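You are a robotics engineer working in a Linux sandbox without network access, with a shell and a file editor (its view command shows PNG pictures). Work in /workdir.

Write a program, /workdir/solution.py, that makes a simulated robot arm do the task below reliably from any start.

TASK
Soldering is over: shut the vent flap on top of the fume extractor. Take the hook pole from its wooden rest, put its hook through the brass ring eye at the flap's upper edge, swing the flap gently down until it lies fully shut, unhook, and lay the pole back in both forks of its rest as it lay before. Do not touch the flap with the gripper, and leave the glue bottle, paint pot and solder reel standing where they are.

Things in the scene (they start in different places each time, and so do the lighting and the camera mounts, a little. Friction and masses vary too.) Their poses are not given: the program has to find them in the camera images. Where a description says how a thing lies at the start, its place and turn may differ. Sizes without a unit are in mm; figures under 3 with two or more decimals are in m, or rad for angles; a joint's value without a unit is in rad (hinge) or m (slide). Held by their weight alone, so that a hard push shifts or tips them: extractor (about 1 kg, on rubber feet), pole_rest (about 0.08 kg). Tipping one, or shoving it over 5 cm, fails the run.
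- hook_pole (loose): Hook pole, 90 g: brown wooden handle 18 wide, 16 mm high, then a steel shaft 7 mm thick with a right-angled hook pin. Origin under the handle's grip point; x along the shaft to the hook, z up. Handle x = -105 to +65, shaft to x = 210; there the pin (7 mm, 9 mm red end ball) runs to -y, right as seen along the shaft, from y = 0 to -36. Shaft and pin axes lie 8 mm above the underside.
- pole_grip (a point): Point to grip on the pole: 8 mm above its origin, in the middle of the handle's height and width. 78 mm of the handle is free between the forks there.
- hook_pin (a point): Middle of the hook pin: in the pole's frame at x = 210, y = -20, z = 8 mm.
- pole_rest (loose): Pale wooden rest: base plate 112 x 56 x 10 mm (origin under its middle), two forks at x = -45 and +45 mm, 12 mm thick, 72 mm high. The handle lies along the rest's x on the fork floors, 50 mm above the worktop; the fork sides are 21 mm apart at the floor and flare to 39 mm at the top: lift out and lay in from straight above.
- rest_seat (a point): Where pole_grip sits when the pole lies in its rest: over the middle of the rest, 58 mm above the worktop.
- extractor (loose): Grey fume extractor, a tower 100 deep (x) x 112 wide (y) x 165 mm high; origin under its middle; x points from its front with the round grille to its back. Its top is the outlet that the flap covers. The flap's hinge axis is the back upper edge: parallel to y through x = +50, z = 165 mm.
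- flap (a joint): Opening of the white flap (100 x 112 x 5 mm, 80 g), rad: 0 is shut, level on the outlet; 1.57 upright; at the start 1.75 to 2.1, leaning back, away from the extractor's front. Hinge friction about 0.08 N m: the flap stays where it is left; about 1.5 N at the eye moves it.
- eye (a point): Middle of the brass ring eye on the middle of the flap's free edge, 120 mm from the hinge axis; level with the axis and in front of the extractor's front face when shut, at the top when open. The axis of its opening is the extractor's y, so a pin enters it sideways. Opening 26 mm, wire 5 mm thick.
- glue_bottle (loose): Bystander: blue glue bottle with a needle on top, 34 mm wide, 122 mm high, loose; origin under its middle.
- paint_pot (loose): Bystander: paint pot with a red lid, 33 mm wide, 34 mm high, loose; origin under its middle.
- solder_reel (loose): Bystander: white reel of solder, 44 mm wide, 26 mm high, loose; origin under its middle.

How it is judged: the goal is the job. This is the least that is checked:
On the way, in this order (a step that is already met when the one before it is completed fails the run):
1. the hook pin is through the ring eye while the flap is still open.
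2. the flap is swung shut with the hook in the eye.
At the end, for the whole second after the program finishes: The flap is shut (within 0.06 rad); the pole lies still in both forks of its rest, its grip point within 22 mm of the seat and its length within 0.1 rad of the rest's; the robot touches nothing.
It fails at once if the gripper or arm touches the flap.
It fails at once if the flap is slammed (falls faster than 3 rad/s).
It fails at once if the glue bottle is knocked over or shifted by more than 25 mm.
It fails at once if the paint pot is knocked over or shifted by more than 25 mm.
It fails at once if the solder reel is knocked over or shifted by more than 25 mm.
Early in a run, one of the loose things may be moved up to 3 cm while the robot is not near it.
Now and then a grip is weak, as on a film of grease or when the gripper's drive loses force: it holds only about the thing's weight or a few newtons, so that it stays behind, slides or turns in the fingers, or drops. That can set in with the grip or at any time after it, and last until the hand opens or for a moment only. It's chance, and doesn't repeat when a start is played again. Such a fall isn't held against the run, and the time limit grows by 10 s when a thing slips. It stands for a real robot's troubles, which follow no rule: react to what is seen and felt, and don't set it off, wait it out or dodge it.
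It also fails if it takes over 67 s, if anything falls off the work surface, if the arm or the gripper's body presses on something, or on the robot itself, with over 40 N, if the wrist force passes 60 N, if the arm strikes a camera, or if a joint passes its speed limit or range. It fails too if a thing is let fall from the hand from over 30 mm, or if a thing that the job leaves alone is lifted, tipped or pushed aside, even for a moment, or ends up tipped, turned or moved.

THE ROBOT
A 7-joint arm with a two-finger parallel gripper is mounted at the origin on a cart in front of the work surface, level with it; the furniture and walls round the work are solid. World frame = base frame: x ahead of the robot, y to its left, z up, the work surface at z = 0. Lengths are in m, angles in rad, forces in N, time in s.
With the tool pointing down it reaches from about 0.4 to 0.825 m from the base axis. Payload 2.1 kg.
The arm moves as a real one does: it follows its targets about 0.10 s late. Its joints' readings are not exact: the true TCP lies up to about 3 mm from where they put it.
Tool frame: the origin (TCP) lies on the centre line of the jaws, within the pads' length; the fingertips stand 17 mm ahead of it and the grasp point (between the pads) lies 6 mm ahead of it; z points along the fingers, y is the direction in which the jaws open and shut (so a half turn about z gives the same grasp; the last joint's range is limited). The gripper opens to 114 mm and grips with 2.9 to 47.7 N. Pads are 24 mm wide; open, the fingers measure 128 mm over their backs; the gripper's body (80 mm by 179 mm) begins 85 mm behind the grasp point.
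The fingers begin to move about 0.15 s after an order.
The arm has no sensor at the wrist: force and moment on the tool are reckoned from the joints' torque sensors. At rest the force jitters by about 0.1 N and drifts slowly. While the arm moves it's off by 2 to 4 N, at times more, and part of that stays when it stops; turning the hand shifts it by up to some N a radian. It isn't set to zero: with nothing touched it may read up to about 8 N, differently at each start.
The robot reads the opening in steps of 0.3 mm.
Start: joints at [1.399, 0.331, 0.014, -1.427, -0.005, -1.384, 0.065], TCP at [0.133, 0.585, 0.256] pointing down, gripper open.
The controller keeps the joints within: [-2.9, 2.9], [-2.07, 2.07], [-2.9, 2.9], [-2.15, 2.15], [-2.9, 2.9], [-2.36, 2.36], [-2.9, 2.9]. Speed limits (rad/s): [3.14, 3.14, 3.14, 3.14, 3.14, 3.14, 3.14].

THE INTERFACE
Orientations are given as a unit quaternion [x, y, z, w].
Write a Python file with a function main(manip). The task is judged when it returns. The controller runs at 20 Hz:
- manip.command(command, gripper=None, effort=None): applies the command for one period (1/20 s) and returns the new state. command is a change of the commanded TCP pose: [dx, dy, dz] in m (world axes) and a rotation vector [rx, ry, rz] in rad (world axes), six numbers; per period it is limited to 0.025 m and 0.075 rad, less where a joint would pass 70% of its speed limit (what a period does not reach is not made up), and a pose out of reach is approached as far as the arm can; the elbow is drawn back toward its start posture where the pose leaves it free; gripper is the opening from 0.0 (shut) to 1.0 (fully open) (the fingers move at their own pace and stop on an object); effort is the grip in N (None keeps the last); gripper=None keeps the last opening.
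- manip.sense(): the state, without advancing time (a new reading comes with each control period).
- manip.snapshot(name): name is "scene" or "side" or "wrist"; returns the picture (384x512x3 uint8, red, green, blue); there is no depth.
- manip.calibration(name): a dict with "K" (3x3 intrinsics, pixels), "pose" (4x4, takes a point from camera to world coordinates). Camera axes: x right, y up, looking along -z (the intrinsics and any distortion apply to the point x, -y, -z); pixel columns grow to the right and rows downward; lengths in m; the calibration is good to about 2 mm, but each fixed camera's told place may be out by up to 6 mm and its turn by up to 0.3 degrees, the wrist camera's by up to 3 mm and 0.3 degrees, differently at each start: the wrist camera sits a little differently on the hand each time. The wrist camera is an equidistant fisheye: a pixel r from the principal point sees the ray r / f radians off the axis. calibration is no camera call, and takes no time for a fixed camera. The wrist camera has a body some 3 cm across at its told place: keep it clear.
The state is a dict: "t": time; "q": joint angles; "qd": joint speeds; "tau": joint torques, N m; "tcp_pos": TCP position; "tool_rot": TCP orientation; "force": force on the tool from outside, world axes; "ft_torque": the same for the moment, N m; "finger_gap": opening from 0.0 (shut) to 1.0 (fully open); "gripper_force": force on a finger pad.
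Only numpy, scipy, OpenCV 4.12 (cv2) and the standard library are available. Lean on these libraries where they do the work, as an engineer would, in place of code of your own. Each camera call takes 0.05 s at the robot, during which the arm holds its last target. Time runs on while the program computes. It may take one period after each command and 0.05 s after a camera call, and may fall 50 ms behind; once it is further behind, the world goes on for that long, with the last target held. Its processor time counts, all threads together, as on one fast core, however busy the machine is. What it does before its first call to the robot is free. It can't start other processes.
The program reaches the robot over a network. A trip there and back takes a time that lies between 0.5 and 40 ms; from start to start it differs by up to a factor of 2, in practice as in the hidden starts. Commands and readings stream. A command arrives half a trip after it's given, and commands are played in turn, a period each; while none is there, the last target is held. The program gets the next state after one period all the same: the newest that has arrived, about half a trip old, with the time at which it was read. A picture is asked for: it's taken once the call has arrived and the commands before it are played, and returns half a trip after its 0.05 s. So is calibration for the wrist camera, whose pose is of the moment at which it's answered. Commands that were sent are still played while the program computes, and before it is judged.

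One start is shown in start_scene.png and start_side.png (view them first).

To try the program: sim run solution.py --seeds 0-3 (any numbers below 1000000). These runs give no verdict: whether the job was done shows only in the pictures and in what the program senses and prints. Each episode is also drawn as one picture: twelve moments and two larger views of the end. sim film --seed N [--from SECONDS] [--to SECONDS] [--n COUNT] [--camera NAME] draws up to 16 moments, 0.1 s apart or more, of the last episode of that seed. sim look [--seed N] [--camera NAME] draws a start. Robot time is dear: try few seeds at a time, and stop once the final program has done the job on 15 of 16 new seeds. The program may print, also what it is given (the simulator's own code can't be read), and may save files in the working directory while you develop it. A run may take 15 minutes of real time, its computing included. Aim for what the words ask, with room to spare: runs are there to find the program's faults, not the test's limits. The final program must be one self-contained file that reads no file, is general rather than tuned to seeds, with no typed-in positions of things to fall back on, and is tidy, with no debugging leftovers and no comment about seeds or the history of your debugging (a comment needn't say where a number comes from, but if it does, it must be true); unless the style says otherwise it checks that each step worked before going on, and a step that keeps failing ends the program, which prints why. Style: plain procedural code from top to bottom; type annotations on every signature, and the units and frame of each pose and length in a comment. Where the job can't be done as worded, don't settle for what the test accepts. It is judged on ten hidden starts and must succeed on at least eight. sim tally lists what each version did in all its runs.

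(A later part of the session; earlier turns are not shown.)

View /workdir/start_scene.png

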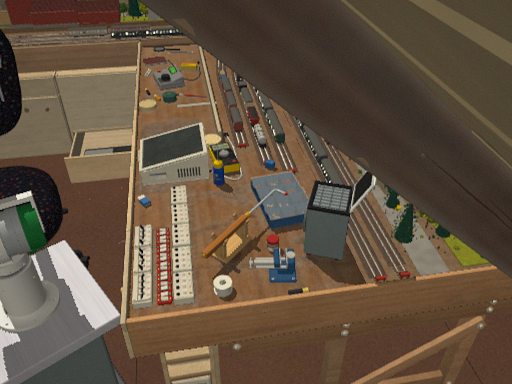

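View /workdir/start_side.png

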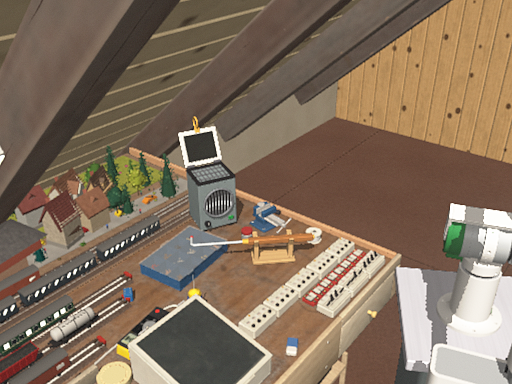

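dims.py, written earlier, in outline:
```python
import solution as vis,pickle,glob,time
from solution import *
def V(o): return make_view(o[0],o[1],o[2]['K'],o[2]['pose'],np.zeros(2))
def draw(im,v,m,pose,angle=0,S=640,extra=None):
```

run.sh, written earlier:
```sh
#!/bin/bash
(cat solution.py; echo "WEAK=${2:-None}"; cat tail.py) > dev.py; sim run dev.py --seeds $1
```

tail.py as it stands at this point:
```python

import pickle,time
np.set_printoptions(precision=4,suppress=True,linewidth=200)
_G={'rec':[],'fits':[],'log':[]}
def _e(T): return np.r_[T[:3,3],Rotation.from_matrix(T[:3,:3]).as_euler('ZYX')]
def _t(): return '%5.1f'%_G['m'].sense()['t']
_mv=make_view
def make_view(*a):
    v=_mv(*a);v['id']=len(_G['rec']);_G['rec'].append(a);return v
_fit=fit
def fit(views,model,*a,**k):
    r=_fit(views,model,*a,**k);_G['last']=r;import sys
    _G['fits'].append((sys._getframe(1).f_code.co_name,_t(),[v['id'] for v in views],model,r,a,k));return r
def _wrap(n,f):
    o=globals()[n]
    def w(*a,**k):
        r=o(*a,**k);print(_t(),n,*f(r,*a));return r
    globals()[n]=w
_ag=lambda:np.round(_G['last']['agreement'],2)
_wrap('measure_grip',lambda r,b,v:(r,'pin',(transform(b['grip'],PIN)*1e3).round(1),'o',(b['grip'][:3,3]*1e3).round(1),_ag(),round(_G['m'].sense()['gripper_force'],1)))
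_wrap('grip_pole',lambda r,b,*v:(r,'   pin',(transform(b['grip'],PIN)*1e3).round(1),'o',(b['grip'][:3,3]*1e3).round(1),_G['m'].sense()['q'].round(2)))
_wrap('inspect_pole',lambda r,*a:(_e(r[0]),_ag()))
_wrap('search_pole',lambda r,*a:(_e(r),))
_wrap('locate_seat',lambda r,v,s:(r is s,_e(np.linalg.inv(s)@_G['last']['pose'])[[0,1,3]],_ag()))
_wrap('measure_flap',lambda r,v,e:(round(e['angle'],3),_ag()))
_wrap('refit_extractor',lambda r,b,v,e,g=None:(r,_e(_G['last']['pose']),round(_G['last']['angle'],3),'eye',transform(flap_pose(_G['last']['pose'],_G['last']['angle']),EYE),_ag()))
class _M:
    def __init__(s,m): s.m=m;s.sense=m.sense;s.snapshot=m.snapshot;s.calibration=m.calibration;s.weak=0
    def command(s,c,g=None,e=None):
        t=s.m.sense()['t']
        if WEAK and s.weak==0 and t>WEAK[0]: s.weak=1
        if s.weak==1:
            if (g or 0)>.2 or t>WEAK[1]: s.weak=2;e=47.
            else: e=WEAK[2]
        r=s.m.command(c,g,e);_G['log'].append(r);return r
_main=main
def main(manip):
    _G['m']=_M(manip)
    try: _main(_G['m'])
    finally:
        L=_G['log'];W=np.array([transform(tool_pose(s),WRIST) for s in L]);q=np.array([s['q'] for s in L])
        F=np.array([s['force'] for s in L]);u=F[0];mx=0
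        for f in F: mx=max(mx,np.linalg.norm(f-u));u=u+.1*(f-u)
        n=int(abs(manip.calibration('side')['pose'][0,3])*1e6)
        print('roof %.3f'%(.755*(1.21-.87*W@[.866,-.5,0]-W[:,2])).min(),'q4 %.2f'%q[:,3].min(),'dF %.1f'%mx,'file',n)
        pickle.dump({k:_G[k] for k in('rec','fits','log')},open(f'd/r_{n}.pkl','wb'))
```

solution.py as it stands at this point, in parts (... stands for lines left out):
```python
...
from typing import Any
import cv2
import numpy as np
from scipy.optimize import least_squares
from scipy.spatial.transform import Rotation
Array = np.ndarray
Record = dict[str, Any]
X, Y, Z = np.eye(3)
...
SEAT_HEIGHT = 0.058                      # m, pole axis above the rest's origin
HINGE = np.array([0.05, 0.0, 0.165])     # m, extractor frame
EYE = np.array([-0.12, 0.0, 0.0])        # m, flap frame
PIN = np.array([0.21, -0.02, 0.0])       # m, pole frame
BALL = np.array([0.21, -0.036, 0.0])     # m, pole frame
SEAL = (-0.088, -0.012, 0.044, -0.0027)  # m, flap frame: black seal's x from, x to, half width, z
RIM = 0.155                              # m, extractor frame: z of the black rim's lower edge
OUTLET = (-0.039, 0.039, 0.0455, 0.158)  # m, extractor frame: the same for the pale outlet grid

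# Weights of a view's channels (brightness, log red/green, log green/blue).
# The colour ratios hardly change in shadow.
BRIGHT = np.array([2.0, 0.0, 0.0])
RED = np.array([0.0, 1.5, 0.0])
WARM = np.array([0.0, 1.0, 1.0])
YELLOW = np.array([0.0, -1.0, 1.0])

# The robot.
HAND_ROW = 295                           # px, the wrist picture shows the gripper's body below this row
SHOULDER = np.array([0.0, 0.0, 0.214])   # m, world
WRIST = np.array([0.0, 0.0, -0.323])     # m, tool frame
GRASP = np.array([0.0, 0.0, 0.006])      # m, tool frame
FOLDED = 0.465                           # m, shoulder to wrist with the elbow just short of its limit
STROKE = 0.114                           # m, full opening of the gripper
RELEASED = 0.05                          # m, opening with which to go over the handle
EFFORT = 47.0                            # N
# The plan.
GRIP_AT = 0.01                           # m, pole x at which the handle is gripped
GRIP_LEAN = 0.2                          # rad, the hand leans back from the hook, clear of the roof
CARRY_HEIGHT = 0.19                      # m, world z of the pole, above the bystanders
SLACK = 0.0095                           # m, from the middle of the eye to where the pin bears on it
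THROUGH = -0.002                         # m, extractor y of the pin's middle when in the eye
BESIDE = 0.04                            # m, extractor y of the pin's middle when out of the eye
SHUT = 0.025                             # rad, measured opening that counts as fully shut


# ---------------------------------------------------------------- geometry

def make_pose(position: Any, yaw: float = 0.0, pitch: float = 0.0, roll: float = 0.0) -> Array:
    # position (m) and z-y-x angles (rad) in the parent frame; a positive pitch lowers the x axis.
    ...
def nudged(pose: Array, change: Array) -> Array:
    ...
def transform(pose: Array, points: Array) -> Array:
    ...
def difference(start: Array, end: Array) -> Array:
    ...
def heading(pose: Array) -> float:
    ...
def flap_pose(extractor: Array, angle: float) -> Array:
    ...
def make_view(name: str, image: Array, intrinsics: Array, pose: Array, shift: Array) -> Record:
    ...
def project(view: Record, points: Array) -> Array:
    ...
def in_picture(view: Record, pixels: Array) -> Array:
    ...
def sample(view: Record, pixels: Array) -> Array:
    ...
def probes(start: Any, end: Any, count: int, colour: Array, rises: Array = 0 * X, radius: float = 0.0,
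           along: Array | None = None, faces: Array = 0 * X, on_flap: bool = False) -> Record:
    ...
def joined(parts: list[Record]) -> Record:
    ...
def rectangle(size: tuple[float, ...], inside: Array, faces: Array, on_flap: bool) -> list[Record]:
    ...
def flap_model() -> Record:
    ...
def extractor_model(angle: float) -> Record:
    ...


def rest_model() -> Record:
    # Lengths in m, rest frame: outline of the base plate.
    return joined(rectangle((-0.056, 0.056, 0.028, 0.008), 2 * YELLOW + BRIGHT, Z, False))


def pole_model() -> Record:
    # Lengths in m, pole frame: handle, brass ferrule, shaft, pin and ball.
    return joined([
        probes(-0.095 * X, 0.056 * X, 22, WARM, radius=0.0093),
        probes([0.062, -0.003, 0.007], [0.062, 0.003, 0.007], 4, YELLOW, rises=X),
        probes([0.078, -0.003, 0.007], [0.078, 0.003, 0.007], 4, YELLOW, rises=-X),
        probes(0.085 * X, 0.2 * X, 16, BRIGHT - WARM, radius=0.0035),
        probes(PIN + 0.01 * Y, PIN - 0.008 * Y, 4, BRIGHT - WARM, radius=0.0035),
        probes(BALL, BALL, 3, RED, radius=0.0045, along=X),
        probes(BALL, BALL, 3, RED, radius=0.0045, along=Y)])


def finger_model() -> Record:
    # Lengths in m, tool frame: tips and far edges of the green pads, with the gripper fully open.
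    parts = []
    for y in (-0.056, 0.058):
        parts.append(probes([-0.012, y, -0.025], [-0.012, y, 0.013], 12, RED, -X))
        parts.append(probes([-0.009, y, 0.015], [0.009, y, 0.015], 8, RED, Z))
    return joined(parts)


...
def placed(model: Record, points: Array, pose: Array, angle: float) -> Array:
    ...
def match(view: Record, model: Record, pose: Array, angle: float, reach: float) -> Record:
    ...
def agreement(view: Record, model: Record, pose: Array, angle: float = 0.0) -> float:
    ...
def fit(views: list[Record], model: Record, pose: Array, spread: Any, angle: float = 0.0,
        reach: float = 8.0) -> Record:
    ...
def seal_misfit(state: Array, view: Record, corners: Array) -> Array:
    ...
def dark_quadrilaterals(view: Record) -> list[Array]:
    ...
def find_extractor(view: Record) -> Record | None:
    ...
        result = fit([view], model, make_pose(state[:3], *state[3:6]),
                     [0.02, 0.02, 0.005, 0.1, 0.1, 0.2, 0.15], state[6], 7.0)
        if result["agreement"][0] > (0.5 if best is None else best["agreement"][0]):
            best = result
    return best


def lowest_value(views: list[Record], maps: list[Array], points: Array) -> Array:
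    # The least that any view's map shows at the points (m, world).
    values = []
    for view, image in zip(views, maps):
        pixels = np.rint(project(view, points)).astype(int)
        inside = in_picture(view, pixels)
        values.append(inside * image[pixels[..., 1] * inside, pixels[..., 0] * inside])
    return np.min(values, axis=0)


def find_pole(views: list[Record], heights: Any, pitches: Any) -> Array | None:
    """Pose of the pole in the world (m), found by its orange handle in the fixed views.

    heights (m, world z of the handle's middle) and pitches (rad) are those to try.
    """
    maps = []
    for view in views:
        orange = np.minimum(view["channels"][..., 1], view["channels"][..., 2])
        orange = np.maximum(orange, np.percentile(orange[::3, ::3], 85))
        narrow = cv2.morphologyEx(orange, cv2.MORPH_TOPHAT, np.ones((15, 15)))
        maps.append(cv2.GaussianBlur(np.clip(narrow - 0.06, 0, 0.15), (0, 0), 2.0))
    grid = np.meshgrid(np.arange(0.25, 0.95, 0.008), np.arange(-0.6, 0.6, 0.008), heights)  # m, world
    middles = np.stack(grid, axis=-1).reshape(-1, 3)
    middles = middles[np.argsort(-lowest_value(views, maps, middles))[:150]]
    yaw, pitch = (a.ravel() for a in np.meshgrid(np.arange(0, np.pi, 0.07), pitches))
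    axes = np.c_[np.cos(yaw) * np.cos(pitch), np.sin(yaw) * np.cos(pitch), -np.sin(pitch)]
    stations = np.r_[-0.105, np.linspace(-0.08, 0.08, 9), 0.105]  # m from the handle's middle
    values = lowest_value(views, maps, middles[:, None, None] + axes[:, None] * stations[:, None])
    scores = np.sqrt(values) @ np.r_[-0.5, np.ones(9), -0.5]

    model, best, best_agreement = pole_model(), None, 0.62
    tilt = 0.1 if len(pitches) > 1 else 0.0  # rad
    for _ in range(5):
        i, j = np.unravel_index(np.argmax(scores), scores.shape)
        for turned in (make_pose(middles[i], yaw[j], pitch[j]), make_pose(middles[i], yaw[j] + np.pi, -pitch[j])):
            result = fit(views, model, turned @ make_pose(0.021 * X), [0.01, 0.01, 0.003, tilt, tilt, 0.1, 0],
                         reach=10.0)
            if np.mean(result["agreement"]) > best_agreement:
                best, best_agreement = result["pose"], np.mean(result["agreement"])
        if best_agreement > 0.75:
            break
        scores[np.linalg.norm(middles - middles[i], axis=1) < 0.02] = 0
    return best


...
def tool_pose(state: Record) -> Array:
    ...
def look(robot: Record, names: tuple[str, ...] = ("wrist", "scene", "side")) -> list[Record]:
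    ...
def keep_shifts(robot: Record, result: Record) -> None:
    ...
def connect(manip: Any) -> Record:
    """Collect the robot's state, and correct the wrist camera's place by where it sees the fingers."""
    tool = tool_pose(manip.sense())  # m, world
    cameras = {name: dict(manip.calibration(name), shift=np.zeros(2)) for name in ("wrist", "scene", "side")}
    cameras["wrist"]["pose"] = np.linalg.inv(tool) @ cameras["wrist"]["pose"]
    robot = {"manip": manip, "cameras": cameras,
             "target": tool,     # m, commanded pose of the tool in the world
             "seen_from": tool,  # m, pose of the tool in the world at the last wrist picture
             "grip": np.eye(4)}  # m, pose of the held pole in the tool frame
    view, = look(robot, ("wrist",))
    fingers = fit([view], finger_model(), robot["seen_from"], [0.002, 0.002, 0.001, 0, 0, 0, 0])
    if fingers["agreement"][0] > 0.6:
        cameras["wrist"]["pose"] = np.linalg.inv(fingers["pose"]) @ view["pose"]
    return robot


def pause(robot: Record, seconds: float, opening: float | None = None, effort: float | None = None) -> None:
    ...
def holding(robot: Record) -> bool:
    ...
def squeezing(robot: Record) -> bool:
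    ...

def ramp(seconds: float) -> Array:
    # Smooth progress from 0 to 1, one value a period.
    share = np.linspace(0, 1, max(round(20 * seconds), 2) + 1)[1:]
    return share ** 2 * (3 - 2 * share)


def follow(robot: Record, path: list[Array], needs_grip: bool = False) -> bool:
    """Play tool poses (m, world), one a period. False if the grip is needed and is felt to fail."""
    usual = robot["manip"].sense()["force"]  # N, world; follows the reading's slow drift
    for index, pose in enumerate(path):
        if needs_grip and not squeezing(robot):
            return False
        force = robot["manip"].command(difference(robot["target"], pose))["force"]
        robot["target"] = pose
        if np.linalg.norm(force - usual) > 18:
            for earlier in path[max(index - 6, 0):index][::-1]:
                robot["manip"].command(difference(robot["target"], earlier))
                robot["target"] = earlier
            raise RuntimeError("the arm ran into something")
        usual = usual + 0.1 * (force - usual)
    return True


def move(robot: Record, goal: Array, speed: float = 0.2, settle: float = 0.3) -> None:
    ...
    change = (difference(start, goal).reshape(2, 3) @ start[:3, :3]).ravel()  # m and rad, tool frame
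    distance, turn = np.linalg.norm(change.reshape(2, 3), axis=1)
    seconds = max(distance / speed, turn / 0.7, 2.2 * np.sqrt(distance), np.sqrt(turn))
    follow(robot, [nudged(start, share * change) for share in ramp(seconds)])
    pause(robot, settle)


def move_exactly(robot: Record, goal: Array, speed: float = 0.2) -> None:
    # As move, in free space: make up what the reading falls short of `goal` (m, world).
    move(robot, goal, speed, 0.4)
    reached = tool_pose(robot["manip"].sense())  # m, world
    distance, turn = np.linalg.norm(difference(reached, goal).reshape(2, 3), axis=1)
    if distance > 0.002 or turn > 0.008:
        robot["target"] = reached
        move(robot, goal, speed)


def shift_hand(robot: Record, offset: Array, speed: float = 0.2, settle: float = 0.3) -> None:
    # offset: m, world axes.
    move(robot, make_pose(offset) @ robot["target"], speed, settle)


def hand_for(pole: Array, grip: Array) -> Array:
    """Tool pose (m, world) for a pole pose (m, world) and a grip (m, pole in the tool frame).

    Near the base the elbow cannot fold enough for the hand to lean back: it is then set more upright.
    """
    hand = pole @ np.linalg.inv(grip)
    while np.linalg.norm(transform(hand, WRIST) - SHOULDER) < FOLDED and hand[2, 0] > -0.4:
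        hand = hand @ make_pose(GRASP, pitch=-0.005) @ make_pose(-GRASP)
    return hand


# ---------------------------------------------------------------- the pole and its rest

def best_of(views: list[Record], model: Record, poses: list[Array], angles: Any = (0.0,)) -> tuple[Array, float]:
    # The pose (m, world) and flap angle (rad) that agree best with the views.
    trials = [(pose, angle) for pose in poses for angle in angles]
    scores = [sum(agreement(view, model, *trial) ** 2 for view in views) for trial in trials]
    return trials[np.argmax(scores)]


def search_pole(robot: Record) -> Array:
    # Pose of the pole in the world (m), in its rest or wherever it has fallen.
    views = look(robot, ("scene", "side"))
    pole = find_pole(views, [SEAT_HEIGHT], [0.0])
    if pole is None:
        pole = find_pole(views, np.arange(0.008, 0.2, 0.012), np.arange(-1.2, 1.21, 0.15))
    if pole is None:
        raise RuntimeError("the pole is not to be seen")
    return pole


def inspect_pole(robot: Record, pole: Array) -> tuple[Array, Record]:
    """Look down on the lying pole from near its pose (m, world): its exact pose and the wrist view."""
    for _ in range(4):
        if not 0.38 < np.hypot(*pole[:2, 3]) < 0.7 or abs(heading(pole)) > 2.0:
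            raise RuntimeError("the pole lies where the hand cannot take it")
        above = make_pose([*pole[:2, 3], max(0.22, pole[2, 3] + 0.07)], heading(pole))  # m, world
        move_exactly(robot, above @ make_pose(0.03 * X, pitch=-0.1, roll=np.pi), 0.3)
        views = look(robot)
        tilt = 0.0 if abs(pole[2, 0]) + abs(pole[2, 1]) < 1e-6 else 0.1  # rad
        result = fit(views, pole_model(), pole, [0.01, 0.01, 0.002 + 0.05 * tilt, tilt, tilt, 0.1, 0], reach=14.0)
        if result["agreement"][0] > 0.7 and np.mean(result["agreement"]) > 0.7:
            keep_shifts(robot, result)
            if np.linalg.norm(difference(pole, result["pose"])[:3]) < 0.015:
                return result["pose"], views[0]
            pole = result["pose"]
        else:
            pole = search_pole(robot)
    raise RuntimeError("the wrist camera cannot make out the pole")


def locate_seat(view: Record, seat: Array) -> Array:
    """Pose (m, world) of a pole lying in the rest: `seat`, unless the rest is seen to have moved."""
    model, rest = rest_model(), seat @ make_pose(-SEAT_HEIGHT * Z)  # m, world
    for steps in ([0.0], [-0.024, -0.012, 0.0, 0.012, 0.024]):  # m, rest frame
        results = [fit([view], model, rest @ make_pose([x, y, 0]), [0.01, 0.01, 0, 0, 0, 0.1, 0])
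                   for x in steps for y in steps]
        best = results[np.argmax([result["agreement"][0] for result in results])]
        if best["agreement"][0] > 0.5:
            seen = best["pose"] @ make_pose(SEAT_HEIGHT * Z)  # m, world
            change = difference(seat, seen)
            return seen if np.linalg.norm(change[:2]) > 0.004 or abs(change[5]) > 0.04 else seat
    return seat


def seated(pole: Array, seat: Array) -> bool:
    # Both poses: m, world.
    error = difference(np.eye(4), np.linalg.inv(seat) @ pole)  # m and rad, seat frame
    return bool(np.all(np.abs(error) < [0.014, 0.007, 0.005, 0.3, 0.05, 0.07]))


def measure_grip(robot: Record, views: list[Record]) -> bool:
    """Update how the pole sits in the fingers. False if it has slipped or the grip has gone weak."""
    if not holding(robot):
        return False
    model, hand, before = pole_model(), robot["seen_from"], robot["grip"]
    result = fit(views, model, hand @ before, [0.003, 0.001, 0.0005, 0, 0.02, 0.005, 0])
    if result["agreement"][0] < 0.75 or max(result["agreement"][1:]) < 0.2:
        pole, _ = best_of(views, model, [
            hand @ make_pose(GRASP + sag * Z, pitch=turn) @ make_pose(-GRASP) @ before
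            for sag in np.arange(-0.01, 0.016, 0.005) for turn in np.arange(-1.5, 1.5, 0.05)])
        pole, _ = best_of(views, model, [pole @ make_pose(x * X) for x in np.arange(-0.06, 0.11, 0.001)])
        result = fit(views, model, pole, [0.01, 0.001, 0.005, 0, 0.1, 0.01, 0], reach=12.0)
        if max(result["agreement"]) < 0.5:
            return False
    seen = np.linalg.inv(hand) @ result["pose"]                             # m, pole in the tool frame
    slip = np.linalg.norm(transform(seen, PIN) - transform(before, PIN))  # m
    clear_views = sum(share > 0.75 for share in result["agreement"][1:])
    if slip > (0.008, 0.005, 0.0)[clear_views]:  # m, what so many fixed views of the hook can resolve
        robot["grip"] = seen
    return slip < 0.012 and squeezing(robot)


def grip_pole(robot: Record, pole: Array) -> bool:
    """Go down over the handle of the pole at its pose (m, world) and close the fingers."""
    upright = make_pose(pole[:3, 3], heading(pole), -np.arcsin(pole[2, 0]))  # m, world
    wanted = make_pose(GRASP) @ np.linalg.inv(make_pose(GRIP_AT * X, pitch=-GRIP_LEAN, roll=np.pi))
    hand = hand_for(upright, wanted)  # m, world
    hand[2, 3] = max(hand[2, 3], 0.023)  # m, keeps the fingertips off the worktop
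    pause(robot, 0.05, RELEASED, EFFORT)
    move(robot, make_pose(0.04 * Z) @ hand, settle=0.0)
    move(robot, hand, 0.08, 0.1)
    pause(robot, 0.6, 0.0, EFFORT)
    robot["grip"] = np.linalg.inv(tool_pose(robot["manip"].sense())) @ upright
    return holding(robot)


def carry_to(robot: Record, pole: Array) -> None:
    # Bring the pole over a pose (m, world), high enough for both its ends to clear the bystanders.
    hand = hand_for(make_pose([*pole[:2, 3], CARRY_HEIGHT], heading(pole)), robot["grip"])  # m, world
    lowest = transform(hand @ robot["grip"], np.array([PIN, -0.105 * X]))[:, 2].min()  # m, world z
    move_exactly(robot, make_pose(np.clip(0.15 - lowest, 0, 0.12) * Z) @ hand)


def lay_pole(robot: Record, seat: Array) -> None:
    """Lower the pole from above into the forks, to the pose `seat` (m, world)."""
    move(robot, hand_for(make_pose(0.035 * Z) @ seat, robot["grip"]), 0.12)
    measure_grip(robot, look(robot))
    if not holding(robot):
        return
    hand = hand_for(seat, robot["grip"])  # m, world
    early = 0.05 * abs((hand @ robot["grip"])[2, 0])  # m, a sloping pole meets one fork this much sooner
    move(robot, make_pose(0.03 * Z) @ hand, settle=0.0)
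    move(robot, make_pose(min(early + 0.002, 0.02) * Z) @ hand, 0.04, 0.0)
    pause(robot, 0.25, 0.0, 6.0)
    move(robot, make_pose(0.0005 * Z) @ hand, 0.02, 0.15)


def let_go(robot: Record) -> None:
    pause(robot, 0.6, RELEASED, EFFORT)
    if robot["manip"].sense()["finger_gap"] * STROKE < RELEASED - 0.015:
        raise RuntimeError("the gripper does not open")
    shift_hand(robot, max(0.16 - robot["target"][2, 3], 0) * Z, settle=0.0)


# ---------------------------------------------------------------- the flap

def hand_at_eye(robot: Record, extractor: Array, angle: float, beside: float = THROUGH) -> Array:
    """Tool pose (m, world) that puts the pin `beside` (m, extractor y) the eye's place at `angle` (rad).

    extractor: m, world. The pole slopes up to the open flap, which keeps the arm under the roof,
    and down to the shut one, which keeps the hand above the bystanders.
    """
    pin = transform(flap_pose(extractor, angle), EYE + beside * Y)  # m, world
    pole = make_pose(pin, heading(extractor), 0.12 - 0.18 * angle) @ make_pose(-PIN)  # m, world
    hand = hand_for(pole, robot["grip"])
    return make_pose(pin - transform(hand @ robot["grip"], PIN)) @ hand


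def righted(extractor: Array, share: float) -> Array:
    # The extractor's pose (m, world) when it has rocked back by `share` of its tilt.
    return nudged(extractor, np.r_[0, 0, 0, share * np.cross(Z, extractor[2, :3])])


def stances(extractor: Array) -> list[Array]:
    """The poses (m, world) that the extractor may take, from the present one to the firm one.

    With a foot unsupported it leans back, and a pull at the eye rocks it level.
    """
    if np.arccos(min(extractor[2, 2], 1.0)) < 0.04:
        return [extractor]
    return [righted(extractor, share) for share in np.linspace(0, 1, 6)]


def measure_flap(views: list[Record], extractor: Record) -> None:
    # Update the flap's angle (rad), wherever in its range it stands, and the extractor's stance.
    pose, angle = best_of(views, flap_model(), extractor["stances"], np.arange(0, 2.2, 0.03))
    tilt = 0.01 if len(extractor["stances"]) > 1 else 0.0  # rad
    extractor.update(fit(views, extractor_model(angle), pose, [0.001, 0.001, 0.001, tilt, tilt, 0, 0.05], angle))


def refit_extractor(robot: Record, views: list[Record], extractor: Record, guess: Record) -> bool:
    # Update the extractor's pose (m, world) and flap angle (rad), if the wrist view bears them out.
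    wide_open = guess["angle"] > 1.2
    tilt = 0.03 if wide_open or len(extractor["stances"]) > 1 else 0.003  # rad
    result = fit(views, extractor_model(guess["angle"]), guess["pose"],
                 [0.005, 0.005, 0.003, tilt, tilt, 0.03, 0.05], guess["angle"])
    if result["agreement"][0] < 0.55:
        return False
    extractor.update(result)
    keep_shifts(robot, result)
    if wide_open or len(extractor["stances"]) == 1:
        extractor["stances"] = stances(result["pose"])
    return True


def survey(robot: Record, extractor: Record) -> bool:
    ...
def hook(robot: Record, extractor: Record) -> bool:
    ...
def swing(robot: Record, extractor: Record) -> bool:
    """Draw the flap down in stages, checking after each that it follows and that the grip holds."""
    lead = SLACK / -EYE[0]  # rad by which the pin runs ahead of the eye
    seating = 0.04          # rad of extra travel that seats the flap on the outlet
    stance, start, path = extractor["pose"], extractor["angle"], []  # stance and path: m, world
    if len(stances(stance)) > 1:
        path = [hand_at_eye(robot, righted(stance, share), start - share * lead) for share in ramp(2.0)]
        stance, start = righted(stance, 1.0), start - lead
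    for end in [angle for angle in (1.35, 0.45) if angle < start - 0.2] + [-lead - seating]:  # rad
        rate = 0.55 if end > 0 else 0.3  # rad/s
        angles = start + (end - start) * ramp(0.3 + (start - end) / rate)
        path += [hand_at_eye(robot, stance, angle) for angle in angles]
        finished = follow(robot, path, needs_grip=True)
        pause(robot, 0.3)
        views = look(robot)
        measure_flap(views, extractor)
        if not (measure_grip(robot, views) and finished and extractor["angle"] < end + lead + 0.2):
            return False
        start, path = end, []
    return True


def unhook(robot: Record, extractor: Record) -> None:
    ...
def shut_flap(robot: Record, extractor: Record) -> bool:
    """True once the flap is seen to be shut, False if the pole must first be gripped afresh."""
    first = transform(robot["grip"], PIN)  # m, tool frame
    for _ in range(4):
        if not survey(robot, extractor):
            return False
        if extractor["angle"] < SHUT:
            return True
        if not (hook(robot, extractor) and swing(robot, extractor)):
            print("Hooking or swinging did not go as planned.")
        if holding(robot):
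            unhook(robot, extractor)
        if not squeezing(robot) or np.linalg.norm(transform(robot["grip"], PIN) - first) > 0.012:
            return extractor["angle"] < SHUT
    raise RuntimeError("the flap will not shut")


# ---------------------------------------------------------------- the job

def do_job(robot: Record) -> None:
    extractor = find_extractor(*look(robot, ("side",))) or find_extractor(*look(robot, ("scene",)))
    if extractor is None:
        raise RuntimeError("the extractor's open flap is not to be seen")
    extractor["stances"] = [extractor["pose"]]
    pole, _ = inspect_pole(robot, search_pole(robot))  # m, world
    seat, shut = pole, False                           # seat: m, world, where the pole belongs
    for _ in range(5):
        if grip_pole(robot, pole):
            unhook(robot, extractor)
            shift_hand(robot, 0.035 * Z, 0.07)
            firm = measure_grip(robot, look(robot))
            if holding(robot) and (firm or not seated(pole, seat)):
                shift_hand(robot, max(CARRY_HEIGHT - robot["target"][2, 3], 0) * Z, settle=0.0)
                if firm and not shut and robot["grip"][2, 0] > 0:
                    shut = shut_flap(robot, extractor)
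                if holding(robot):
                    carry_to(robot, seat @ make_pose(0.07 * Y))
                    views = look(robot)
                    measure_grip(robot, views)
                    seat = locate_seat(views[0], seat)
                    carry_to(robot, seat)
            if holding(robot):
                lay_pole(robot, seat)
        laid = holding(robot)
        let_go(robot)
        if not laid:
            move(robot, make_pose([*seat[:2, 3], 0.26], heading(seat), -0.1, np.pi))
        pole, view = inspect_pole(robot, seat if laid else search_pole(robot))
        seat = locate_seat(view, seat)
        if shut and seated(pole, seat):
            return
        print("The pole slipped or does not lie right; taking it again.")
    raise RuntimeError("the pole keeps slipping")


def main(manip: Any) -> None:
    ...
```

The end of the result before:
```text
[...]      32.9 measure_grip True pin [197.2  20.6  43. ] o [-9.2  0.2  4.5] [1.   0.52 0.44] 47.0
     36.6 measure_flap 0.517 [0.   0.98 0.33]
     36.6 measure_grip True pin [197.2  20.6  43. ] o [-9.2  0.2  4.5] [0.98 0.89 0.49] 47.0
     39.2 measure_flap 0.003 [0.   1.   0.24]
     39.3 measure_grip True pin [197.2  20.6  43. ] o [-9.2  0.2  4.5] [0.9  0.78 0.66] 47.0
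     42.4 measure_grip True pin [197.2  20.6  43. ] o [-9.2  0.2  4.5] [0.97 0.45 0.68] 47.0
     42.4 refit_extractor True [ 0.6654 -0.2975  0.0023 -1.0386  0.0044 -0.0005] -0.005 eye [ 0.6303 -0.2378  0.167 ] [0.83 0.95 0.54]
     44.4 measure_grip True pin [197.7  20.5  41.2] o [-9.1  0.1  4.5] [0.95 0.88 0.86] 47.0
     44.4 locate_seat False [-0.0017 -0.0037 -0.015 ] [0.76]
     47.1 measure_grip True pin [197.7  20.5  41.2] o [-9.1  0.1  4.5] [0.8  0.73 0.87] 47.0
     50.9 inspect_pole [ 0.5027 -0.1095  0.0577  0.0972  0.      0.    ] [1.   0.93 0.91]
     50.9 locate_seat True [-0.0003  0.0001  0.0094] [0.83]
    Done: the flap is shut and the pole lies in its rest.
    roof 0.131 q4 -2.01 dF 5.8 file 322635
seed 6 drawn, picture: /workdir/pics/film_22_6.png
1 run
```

```bash
cd /workdir; python3 - <<'E'
from dims import *
L=pickle.load(open('d/r_322635.pkl','rb'))['log']
for a,b in((2.6,4.0),(5.0,6.0),(23.6,24.9)):
  S=[s for s in L if a<s['t']<b]
  for s in S[::2]:print(round(s['t'],2),(difference(tool_pose(S[-3]),tool_pose(s))*1e3).round(1))
  print()
E
```

```text
2.62 [-20.   29.5   4.9  -6.6   6.8  56.1]
2.73 [-11.1  13.9   4.2  -5.3   4.9  27.8]
2.83 [-5.   3.2  3.7 -4.4  3.6  8.4]
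2.92 [-1.3 -1.9  3.5 -3.3  2.3 -1. ]
3.02 [ 0.8 -2.1  2.7 -3.9  2.2 -1.7]
3.12 [ 2.5 -1.2  2.3 -5.   1.8  0.4]
3.23 [ 3.9 -0.7  3.2 -5.8 -0.9  1.8]
3.33 [ 4.7 -0.5  4.1 -6.2 -3.3  2.4]
3.42 [ 3.1 -0.1  2.7 -3.8 -2.5  2. ]
3.52 [ 0.6  0.2  0.5 -0.7  0.   0.9]
3.62 [ 0.1  0.1  0.1 -0.1 -0.   0.2]
3.73 [0. 0. 0. 0. 0. 0.]
3.99 [-0.1 -0.1 -0.2 -0.   0.1 -0.3]

5.04 [ 0.5 -0.  20.9 -0.3 -3.4  1.4]
5.14 [ 0.1  0.3  9.4 -0.2 -1.6  1.6]
5.24 [-0.3  0.1  2.1 -0.1 -0.4  1.1]
5.34 [-0.1 -0.4  0.6 -0.3 -1.2  0.2]
5.44 [ 0.2 -0.3  0.6 -0.1 -1.7  0.3]
5.54 [ 0.2 -0.1  0.4  0.1 -1.6  0.6]
5.64 [ 0.1 -0.1  0.2 -0.  -0.9  0.7]
5.74 [-0.   0.   0.  -0.  -0.5  0.1]
5.84 [ 0.  -0.   0.   0.  -0.2 -0. ]
5.94 [ 0.1 -0.   0.  -0.1 -0.2  0.1]

23.63 [-23.9  -4.5 -74.2  11.9 -82.1  -3.1]
23.73 [-23.6  -4.5 -64.2  11.5 -83.2  -2.8]
23.83 [-23.4  -4.5 -59.4  11.3 -77.6  -3.5]
23.93 [-20.   -5.5 -48.    8.5 -66.9  -5.8]
24.03 [-14.   -4.8 -32.8   6.  -48.3  -6.1]
24.13 [ -7.5  -4.1 -17.    3.  -28.   -6. ]
24.23 [ -2.4  -3.2  -4.6   0.6 -12.3  -5.3]
24.33 [-0.2 -2.   0.5 -0.4 -4.9 -3.5]
24.43 [-0.3 -0.8  0.4 -0.2 -1.2 -1.5]
24.53 [-0.1 -0.1  0.1 -0.2 -0.1 -0.1]
24.63 [ 0.  -0.3 -0.  -0.2  0.1 -0.3]
```

```bash
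cd /workdir; python3 - <<'E'
s=open('solution.py').read()
def rp(a,b):
    global s
    assert a in s,a
    s=s.replace(a,b)
def blk(a,b,t):
    global s
    i=s.index(a);j=s.index(b,i);s=s[:i]+t+s[j:]
blk("def pole_model","def finger_model",'''def ferrule_model() -> Record:
    # Lengths in m, pole frame: both ends of the brass ferrule.
    return joined([probes([0.062, -0.003, 0.007], [0.062, 0.003, 0.007], 4, YELLOW, rises=X),
                   probes([0.078, -0.003, 0.007], [0.078, 0.003, 0.007], 4, YELLOW, rises=-X)])


def hook_model() -> Record:
    # Lengths in m, pole frame: the pin and its ball.
    return joined([probes(PIN + 0.01 * Y, PIN - 0.008 * Y, 4, STEEL, radius=0.0035),
                   probes(BALL, BALL, 3, RED, radius=0.0045, along=X),
                   probes(BALL, BALL, 3, RED, radius=0.0045, along=Y)])


def pole_model() -> Record:
    # Lengths in m, pole frame: handle, ferrule, shaft and hook.
    return joined([probes(-0.095 * X, 0.056 * X, 22, WARM, radius=0.0093), ferrule_model(),
                   probes(0.085 * X, 0.2 * X, 16, STEEL, radius=0.0035), hook_model()])


''')
rp("YELLOW = np.array([0.0, -1.0, 1.0])\n","YELLOW = np.array([0.0, -1.0, 1.0])\nSTEEL = BRIGHT - WARM\n")
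rp("pitches: Any) -> Array | None:","pitches: Any, least: float) -> Array | None:")
rp("are those to try.\n","are those to try;\n    least is the agreement with the views that a find must have.\n")
rp("None, 0.62","None, least")
blk("def follow","def move(",'''def follow(robot: Record, path: list[Array]) -> None:
    """Play tool poses (m, world), one a period. A sudden force makes the arm back off and stop."""
    for pose in path:
        force = robot["manip"].command(difference(robot["target"], pose))["force"]  # N, world
        robot["target"] = pose
        push = force - robot["force"]  # N, world
        robot["force"] = robot["force"] + 0.1 * push
        if np.linalg.norm(push) > 18:
            for _ in range(4):
                robot["manip"].command(np.r_[0.005 * push / np.linalg.norm(push), 0, 0, 0])  # m, world
            raise RuntimeError("the arm ran into something")


''')
rp('''             "target": tool, ''','''             "force": manip.sense()["force"],  # N, world: running mean of the drifting reading
             "target": tool, ''')
blk("def move_exactly","def shift_hand",'''def move_exactly(robot: Record, goal: Array, speed: float = 0.2) -> None:
    # As move, in free space: make up what the settled reading falls short of `goal` (m, world).
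    move(robot, goal, speed, 0.4)
    distance, turn = np.linalg.norm(difference(tool_pose(robot["manip"].sense()), goal).reshape(2, 3), axis=1)
    if distance > 0.0025 or turn > 0.01:  # m, rad
        pause(robot, 0.4)
        robot["target"] = tool_pose(robot["manip"].sense())
        move(robot, goal, speed)


''')
blk("def best_of","def locate_seat",'''def best_of(views: list[Record], model: Record, poses: list[Array], angles: Any = (0.0,)) -> tuple[Array, float]:
    # The pose (m, world) and flap angle (rad) that agree best with the views.
    trials = [(pose, angle) for pose in poses for angle in angles]
    scores = [sum(agreement(view, model, *trial) ** 2 for view in views) for trial in trials]
    return trials[np.argmax(scores)]


def search_pole(robot: Record) -> Array:
    # Pose of the pole in the world (m), in its rest or wherever it has fallen.
    views = look(robot, ("scene", "side"))
    pole = find_pole(views, [SEAT_HEIGHT], [0.0], 0.75)
    if pole is None:
        pole = find_pole(views, np.arange(0.008, 0.2, 0.012), np.arange(-1.2, 1.21, 0.15), 0.5)
    if pole is None:
        raise RuntimeError("the pole is not to be seen")
    return pole


def inspect_pole(robot: Record, pole: Array) -> tuple[Array, Record]:
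    """Look down on the lying pole from near its pose (m, world): its exact pose and the wrist view."""
    for _ in range(4):
        if not 0.38 < np.hypot(*pole[:2, 3]) < 0.72 or abs(heading(pole)) > 2.0:  # m from the base, rad
            raise RuntimeError("the pole lies where the hand cannot take it")
        above = make_pose([*pole[:2, 3], max(0.22, pole[2, 3] + 0.07)], heading(pole))  # m, world
        move_exactly(robot, above @ make_pose(0.03 * X, pitch=-0.1, roll=np.pi), 0.3)
        views = look(robot)
        result = fit(views, pole_model(), pole, [0.01, 0.01, 0.005, 0.05, 0.05, 0.1, 0], reach=14.0)
        seen = result["pose"]  # m, world
        if abs(seen[2, 0]) < 0.025 and abs(seen[2, 3] - SEAT_HEIGHT) < 0.006:
            level = make_pose([*seen[:2, 3], SEAT_HEIGHT], heading(seen))  # m, world
            result = fit(views, pole_model(), level, [0.005, 0.005, 0.002, 0, 0, 0.05, 0], reach=14.0)
        if result["agreement"][0] < 0.65 or max(result["agreement"][1:]) < 0.6:
            pole = search_pole(robot)
            continue
        keep_shifts(robot, result)
        moved, pole = np.linalg.norm(difference(pole, result["pose"])[:3]), result["pose"]  # m, world
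        if moved < 0.015:
            if max(agreement(view, hook_model(), pole) for view in views) < 0.3:
                raise RuntimeError("the pole has rolled over")
            return pole, views[0]
    raise RuntimeError("the wrist camera cannot make out the pole")


''')
blk("def measure_grip","def carry_to",'''def measure_grip(robot: Record, views: list[Record]) -> bool:
    """Update how the pole sits in the fingers. False if it has slipped or the grip has gone weak."""
    if not holding(robot):
        return False
    model, hand, before = pole_model(), robot["seen_from"], robot["grip"]  # m; world, tool frame
    result = fit(views, model, hand @ before, [0.003, 0.001, 0.0005, 0, 0.02, 0.005, 0])
    slid = not handle_in_place(robot, views[0])
    sags = np.arange(-0.01, 0.016, 0.005) if slid else [0.0]  # m, tool z
    pole, _ = best_of(views, model, [hand @ nudged(np.eye(4), np.r_[GRASP + sag * Z, turn * Y])
                                     @ make_pose(-GRASP) @ before
                                     for sag in sags for turn in np.linspace(-1, 1, 41) * (1.2 if slid else 0.6)])
    if slid:
        pole, _ = best_of(views, joined([ferrule_model(), hook_model()]),
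                          [pole @ make_pose(x * X) for x in np.arange(-0.06, 0.11, 0.001)])  # m, pole x
    other = fit(views, model, pole, [0.005, 0.001, 0.003, 0, 0.1, 0.01, 0])
    if np.sum(np.square(other["agreement"])) > np.sum(np.square(result["agreement"])) + 0.12:
        result = other
    if max(result["agreement"]) < 0.5:
        return False
    seen = np.linalg.inv(hand) @ result["pose"]                           # m, pole in the tool frame
    slip = np.linalg.norm(transform(seen, PIN) - transform(before, PIN))  # m
    clear_views = sum(share > 0.7 for share in result["agreement"][1:])
    if slid or slip > (0.008, 0.005, 0.0)[clear_views]:  # m, what so many fixed views can resolve
        robot["grip"] = seen
    return slip < SLIP and squeezing(robot)


def grip_pole(robot: Record, pole: Array) -> bool:
    """Go down over the handle of the pole at its pose (m, world) and close the fingers."""
    upright = make_pose(pole[:3, 3], heading(pole), -np.arcsin(pole[2, 0]))  # m, world
    wanted = make_pose(GRASP) @ np.linalg.inv(make_pose(GRIP_AT * X, pitch=-GRIP_LEAN, roll=np.pi))  # m, tool
    hand = hand_for(upright, wanted)     # m, world
    hand[2, 3] = max(hand[2, 3], 0.022)  # m, keeps the fingertips off the worktop
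    pause(robot, 0.05, RELEASED, EFFORT)
    if robot["target"][2, 3] > hand[2, 3] + 0.05:
        move(robot, make_pose(0.04 * Z) @ hand, settle=0.0)
    move(robot, hand, 0.08, 0.1)
    pause(robot, 0.65, 0.0, EFFORT)
    robot["grip"] = np.linalg.inv(tool_pose(robot["manip"].sense())) @ upright
    return squeezing(robot)


''')
rp("def measure_grip",'''def handle_in_place(robot: Record, view: Record) -> bool:
    # Whether a wrist view shows the ferrule where the grip last put it.
    found = match(view, ferrule_model(), robot["seen_from"] @ robot["grip"], 0.0, 3.0)
    return bool(np.mean(found["weight"]) > 0.7)


def measure_grip''')
blk("def lay_pole","# ------",'''def lay_pole(robot: Record, seat: Array) -> None:
    """Lower the pole from above into the forks, to the pose `seat` (m, world).

    A pole that has slid in the fingers is set down that far along that they miss the forks.
    """
    fingers = transform(np.linalg.inv(robot["grip"]), GRASP)[0]  # m, pole x
    if 0.021 < abs(fingers) < 0.068:
        free = np.copysign(0.021 if -0.048 < fingers < 0.04 else 0.068, fingers)  # m, rest x
        seat = seat @ make_pose((free - fingers) * X)
    hand = hand_for(seat, robot["grip"])              # m, world
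    early = 0.05 * abs((hand @ robot["grip"])[2, 0])  # m, a sloping pole meets one fork this much sooner
    if robot["target"][2, 3] > hand[2, 3] + 0.04:
        move(robot, make_pose(0.03 * Z) @ hand, 0.12, 0.1)
    move(robot, make_pose(min(early + 0.002, 0.02) * Z) @ hand, 0.04, 0.0)
    pause(robot, 0.25, 0.0, 6.0)
    move(robot, make_pose(0.0005 * Z) @ hand, 0.02, 0.15)


def return_pole(robot: Record, seat: Array) -> Array:
    """Check from beside the rest where it stands, and lay the pole in. Returns the seat (m, world)."""
    carry_to(robot, seat @ make_pose(0.07 * Y))
    views = look(robot)
    measure_grip(robot, views)
    if holding(robot):
        seat = locate_seat(views[0], seat)
        carry_to(robot, seat)
    if holding(robot):
        lay_pole(robot, seat)
    return seat


def let_go(robot: Record) -> None:
    pause(robot, 0.6, RELEASED, EFFORT)
    if robot["manip"].sense()["finger_gap"] * STROKE < RELEASED - 0.015:
        raise RuntimeError("the gripper does not open")


def pole_below_fingers(robot: Record, seat: Array) -> Array | None:
    # The pole's pose (m, world), if the open hand is at the rest and sees it lying in its seat.
    if np.linalg.norm(difference(robot["target"], seat)[:3]) > 0.06:
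        return None
    result = fit(look(robot), pole_model(), seat, [0.005, 0.002, 0, 0, 0, 0.02, 0])
    return result["pose"] if min(result["agreement"]) > 0.65 and seated(result["pose"], seat) else None


''')
rp("SHUT = 0.025 ","SLIP = 0.012                             # m, shift of the pin in the hand that calls for a new grip\nSHUT = 0.025 ")
blk("def measure_flap","    tilt = 0.01",'''def measure_flap(views: list[Record], extractor: Record, lowest: float, highest: float) -> None:
    # Update the flap's angle, which lies between lowest and highest (rad), and the extractor's stance.
    angles = np.arange(max(lowest, 0.0), highest, 0.03)
    pose, angle = best_of(views, flap_model(), extractor["stances"], angles)  # m, world; rad
''')
rp('''            return True
        measure_flap(views, extractor)''','''            return True
        measure_flap(views, extractor, 0.0, 2.2)''')
rp("def swing",'''def pull(robot: Record, path: list[Array]) -> list[Array]:
    """Play tool poses (m, world) until the grip is felt or seen to give. Returns those not played."""
    for played, pose in enumerate(path, 1):
        follow(robot, [pose])
        if not squeezing(robot) or (played % 7 == 0 and not handle_in_place(robot, *look(robot, ("wrist",)))):
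            return path[played:]
    return []


def swing''')
blk("        finished = follow","    return True",'''        while path:
            path = pull(robot, path)
            pause(robot, 0.3)
            views = look(robot)
            firm = measure_grip(robot, views)
            pin = transform(np.linalg.inv(stance) @ robot["seen_from"] @ robot["grip"], PIN) - HINGE  # m, extractor
            expected = min(np.arctan2(pin[2], -pin[0]) + lead, extractor["angle"])                    # rad
            measure_flap(views, extractor, expected - 0.25, extractor["angle"] + 0.1)
            if not firm or extractor["angle"] > expected + 0.2:
                return False
        start = end
''')
rp('''print("Hooking or swinging did not go as planned.")''','''print("The hook lost the eye or the grip gave way; backing out.")''')
rp("- first) > 0.012","- first) > SLIP")
blk("def do_job","def main",'''def check_room(robot: Record, pole: Array, extractor: Array) -> None:
    """Stop if the hand would meet the extractor or the glue bottle on a fallen pole (poses: m, world)."""
    views = look(robot, ("scene", "side"))
    blue = [cv2.blur(-view["channels"][..., 2], (5, 5)) for view in views]
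    places = work_grid([0.035])  # m, world, at the height of the bottle's blue body
    blueness = lowest_value(views, blue, places)
    obstacles = [(extractor[:3, 3], 0.075)]  # centre (m, world) and radius (m)
    if blueness.max() > 0.6:
        obstacles.append((places[np.argmax(blueness)], 0.012))
    for centre, radius in obstacles:
        offset = transform(np.linalg.inv(make_pose(pole[:3, 3], heading(pole))), centre)  # m, level pole frame
        beyond_hand = np.maximum(np.abs(offset[:2] - [-0.015, 0]) - [0.045, 0.09], 0)     # m, same axes
        if np.linalg.norm(beyond_hand) < radius:
            raise RuntimeError("the pole has fallen too near the extractor or the glue bottle")


def do_job(robot: Record) -> None:
    extractor = find_extractor(*look(robot, ("side",))) or find_extractor(*look(robot, ("scene",)))
    if extractor is None:
        raise RuntimeError("the extractor's open flap is not to be seen")
    extractor["stances"] = [extractor["pose"]]
    pole, _ = inspect_pole(robot, search_pole(robot))  # m, world
    seat, shut = pole, False                           # seat: m, world, where the pole belongs
    for _ in range(6):
        if grip_pole(robot, pole):
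            unhook(robot, extractor)
            shift_hand(robot, 0.03 * Z, 0.06)
            firm = measure_grip(robot, look(robot))
            if firm or (holding(robot) and not seated(pole, seat)):
                rise(robot, CARRY_HEIGHT)
                leans_back = robot["grip"][2, 0] > 0
                if firm and leans_back and not shut:
                    shut = shut_flap(robot, extractor)
                if holding(robot):
                    seat = return_pole(robot, seat)
            elif holding(robot):
                lay_pole(robot, seat)
        laid = holding(robot)
        let_go(robot)

        pole = None if shut else pole_below_fingers(robot, seat)
        if pole is None:
            rise(robot, 0.16)
            pole = seat
            if not laid:
                move(robot, make_pose([*seat[:2, 3], 0.26], heading(seat), -0.1, np.pi))  # m, world
                pole = search_pole(robot)
                if not seated(pole, seat):
                    check_room(robot, pole, extractor["pose"])
            pole, view = inspect_pole(robot, pole)
            seat = locate_seat(view, seat)
            if shut and seated(pole, seat):
                return
        print("The grip gave way or the pole does not lie right; taking it again.")
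    raise RuntimeError("the pole keeps slipping")


''')
rp("def hand_for",'''def rise(robot: Record, height: float) -> None:
    # Straight up until the tool is at least at `height` (m, world z).
    shift_hand(robot, max(height - robot["target"][2, 3], 0) * Z, settle=0.0)


def hand_for''')
rp('''    grid = np.meshgrid(np.arange(0.25, 0.95, 0.008), np.arange(-0.6, 0.6, 0.008), heights)  # m, world
    middles = np.stack(grid, axis=-1).reshape(-1, 3)
''','''    middles = work_grid(heights)  # m, world
''')
rp("def lowest_value",'''def work_grid(heights: Any) -> Array:
    # Points (m, world) all over the space in front of the arm, at the given heights (m, world z).
    grid = np.meshgrid(np.arange(0.25, 0.95, 0.008), np.arange(-0.6, 0.6, 0.008), heights)
    return np.stack(grid, axis=-1).reshape(-1, 3)


def lowest_value''')
rp("if blueness.max() > 0.6:","if blueness.max() > 0.6 and pole[2, 3] < 0.045:  # m; higher up the hand clears the needle")
open('solution.py','w').write(s)
E
sed -i "s/lambda r,v,e:(round/lambda r,v,e,*a:(round/" tail.py
./run.sh 5 "(7.5,99,2.9,1)"; ./run.sh 7 "(16,16.2,2.9,0)"
```

```text
seed 5: ran (49.9 s, 1.07 s of it while the program computed)
  peaks (forces smoothed over 0.04 s; joint_speed as a share of its limit): {'wrist_N': 1.82, 'joint_speed': 0.56}
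  printed:
      0.2 search_pole [ 0.501  -0.0468  0.0573 -0.2754  0.      0.    ]
      4.2 inspect_pole [ 0.5034 -0.0481  0.0564 -0.2677  0.      0.    ] [0.96 0.93 0.92]
      6.2 grip_pole True    pin [196.1  19.2  45.5] o [-9.7 -0.8  3.8] [ 0.27  0.29 -0.3  -2.01  0.05 -0.66  0.22]
      7.2 measure_grip True pin [196.4  21.3  43.4] o [-9.8  0.3  3.8] [0.85 0.91 0.89] 47.0
      9.6 measure_grip True pin [196.4  21.3  43.4] o [-9.8  0.3  3.8] [0.97 0.5  0.64] 47.0
      9.7 refit_extractor True [ 0.6475 -0.2798  0.0019 -1.071   0.0154  0.0032] 1.757 eye [ 0.6834 -0.3475  0.2837] [0.89 0.74 0.39]
     11.0 measure_grip True pin [196.4  21.3  43.4] o [-9.8  0.3  3.8] [0.97 0.52 0.34] 47.0
     11.0 refit_extractor True [ 0.6476 -0.2812  0.0019 -1.0731  0.0078  0.0023] 1.763 eye [ 0.6829 -0.3476  0.2841] [0.92 0.75 0.49]
     14.4 measure_grip True pin [196.4  21.3  43.4] o [-9.8  0.3  3.8] [0.89 0.86 0.46] 47.0
     14.4 measure_flap 1.392 [0.88 0.75 0.57]
     17.2 measure_grip True pin [196.4  21.3  43.4] o [-9.8  0.3  3.8] [0.94 0.88 0.54] 47.0
     17.3 measure_flap 0.559 [0.   1.   0.22]
     20.4 measure_grip False pin [200.7  21.3  -0.9] o [-9.1  0.3  5.6] [0.93 0.75 0.48] 47.0
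     20.4 measure_flap 0.325 [0.   0.97 0.24]
    The hook lost the eye or the grip gave way; backing out.
     23.5 measure_grip True pin [200.6  21.5  -0.4] o [-9.2  0.3  5.6] [0.86 0.89 0.89] 47.0
     23.5 locate_seat True [-0.0024 -0.0009 -0.0006] [0.78]
    The grip gave way or the pole does not lie right; taking it again.
     28.7 grip_pole True    pin [196.8  19.6  45.1] o [-9.1 -0.4  3.6] [ 0.09  0.25 -0.1  -2.05 -0.05 -0.66  0.3 ]
     29.8 measure_grip True pin [197.3  21.2  43. ] o [-8.9  0.2  3.7] [0.86 0.91 0.88] 47.0
     32.1 measure_grip True pin [197.3  21.2  43. ] o [-8.9  0.2  3.7] [0.97 0.55 0.66] 47.0
     32.1 refit_extractor True [ 0.6475 -0.2813  0.0025 -1.0725  0.0077  0.0024] 0.318 eye [ 0.6172 -0.2267  0.2055] [0.8  0.98 0.53]
     33.9 measure_grip True pin [197.3  21.2  43. ] o [-8.9  0.2  3.7] [0.74 0.91 0.53] 47.0
     38.1 measure_grip True pin [197.3  21.2  43. ] o [-8.9  0.2  3.7] [0.97 0.82 0.69] 47.0
     38.1 measure_flap -0.006 [0.   1.   0.27]
     41.2 measure_grip True pin [197.3  21.2  43. ] o [-8.9  0.2  3.7] [0.97 0.56 0.67] 47.0
     41.2 refit_extractor True [ 0.6475 -0.2814  0.0017 -1.0734  0.0078  0.0028] -0.008 eye [ 0.6143 -0.2212  0.1663] [0.85 1.   0.5 ]
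     42.9 measure_grip True pin [197.1  21.5  44. ] o [-8.9  0.2  3.7] [0.8  0.89 0.9 ] 47.0
     42.9 locate_seat True [-0.0015 -0.001  -0.0003] [0.81]
     48.5 inspect_pole [ 0.5033 -0.0487  0.0562 -0.2662  0.      0.    ] [0.93 0.92 0.93]
     48.5 locate_seat True [-0.0022  0.0002  0.0115] [0.7]
    Done: the flap is shut and the pole lies in its rest.
    roof 0.133 q4 -2.05 dF 4.9 file 348325
seed 5 drawn, picture: /workdir/pics/film_23_5.png
1 run
seed 7: ran (34.18 s, 0.85 s of it while the program computed)
  peaks (forces smoothed over 0.04 s; joint_speed as a share of its limit): {'wrist_N': 2.96, 'joint_speed': 0.64}
  printed:
      0.2 search_pole [ 0.4945 -0.1246  0.0579  0.1667  0.      0.    ]
      4.4 inspect_pole [ 0.4964 -0.1256  0.0568  0.1862  0.      0.    ] [1.   0.84 0.92]
      6.4 grip_pole True    pin [196.7  19.6  44.7] o [-9.3 -0.   3.3] [ 0.    0.3  -0.26 -1.97  0.24 -0.71 -0.59]
      7.5 measure_grip True pin [196.7  19.6  44.7] o [-9.3 -0.   3.3] [0.86 0.59 0.91] 47.0
     10.4 measure_grip True pin [196.7  19.6  44.7] o [-9.3 -0.   3.3] [0.93 0.51 0.7 ] 47.0
     10.5 refit_extractor True [ 0.6348 -0.2886  0.0021 -1.0894  0.0118 -0.0002] 1.849 eye [ 0.6748 -0.3651  0.2815] [0.93 0.81 0.49]
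     11.7 measure_grip True pin [196.7  19.6  44.7] o [-9.3 -0.   3.3] [0.9  0.57 0.34] 47.0
     11.7 refit_extractor True [ 0.6353 -0.289   0.0019 -1.0888  0.0065  0.0009] 1.853 eye [ 0.6746 -0.3647  0.2815] [0.94 0.8  0.5 ]
     15.3 measure_grip True pin [196.7  19.6  44.7] o [-9.3 -0.   3.3] [0.9  0.92 0.41] 47.0
     15.3 measure_flap 1.399 [0.83 0.72 0.52]
     16.6 measure_grip True pin [196.7  19.6  44.7] o [-9.3 -0.   3.3] [0.9  0.91 0.45] 47.0
     16.6 measure_flap 1.161 [0.58 0.83 0.42]
     18.6 measure_grip True pin [196.7  19.6  44.7] o [-9.3 -0.   3.3] [1.   0.75 0.52] 47.0
     18.7 measure_flap 0.554 [0.   1.   0.21]
     21.8 measure_grip True pin [197.5  20.2  44. ] o [-8.5  0.1  3.5] [1.   0.86 0.71] 47.0
     21.8 measure_flap 0.013 [0.   0.98 0.15]
     25.0 measure_grip True pin [197.5  20.2  44. ] o [-8.5  0.1  3.5] [0.97 0.54 0.64] 47.0
     25.0 refit_extractor True [ 0.6351 -0.2897  0.0013 -1.0901  0.0069  0.0016] 0.001 eye [ 0.6031 -0.2288  0.1669] [0.84 0.98 0.57]
     27.2 measure_grip True pin [197.5  20.   44. ] o [-8.6  0.   3.5] [0.92 0.86 0.92] 47.0
     27.2 locate_seat True [-0.0014 -0.0005  0.0006] [0.85]
     32.8 inspect_pole [ 0.4958 -0.1268  0.0573  0.1838  0.      0.    ] [0.99 0.91 0.93]
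     32.8 locate_seat True [-0.0023 -0.0007  0.0011] [0.69]
    Done: the flap is shut and the pole lies in its rest.
    roof 0.140 q4 -1.99 dF 5.8 file 321587
seed 7 drawn, picture: /workdir/pics/film_24_7.png
1 run
```

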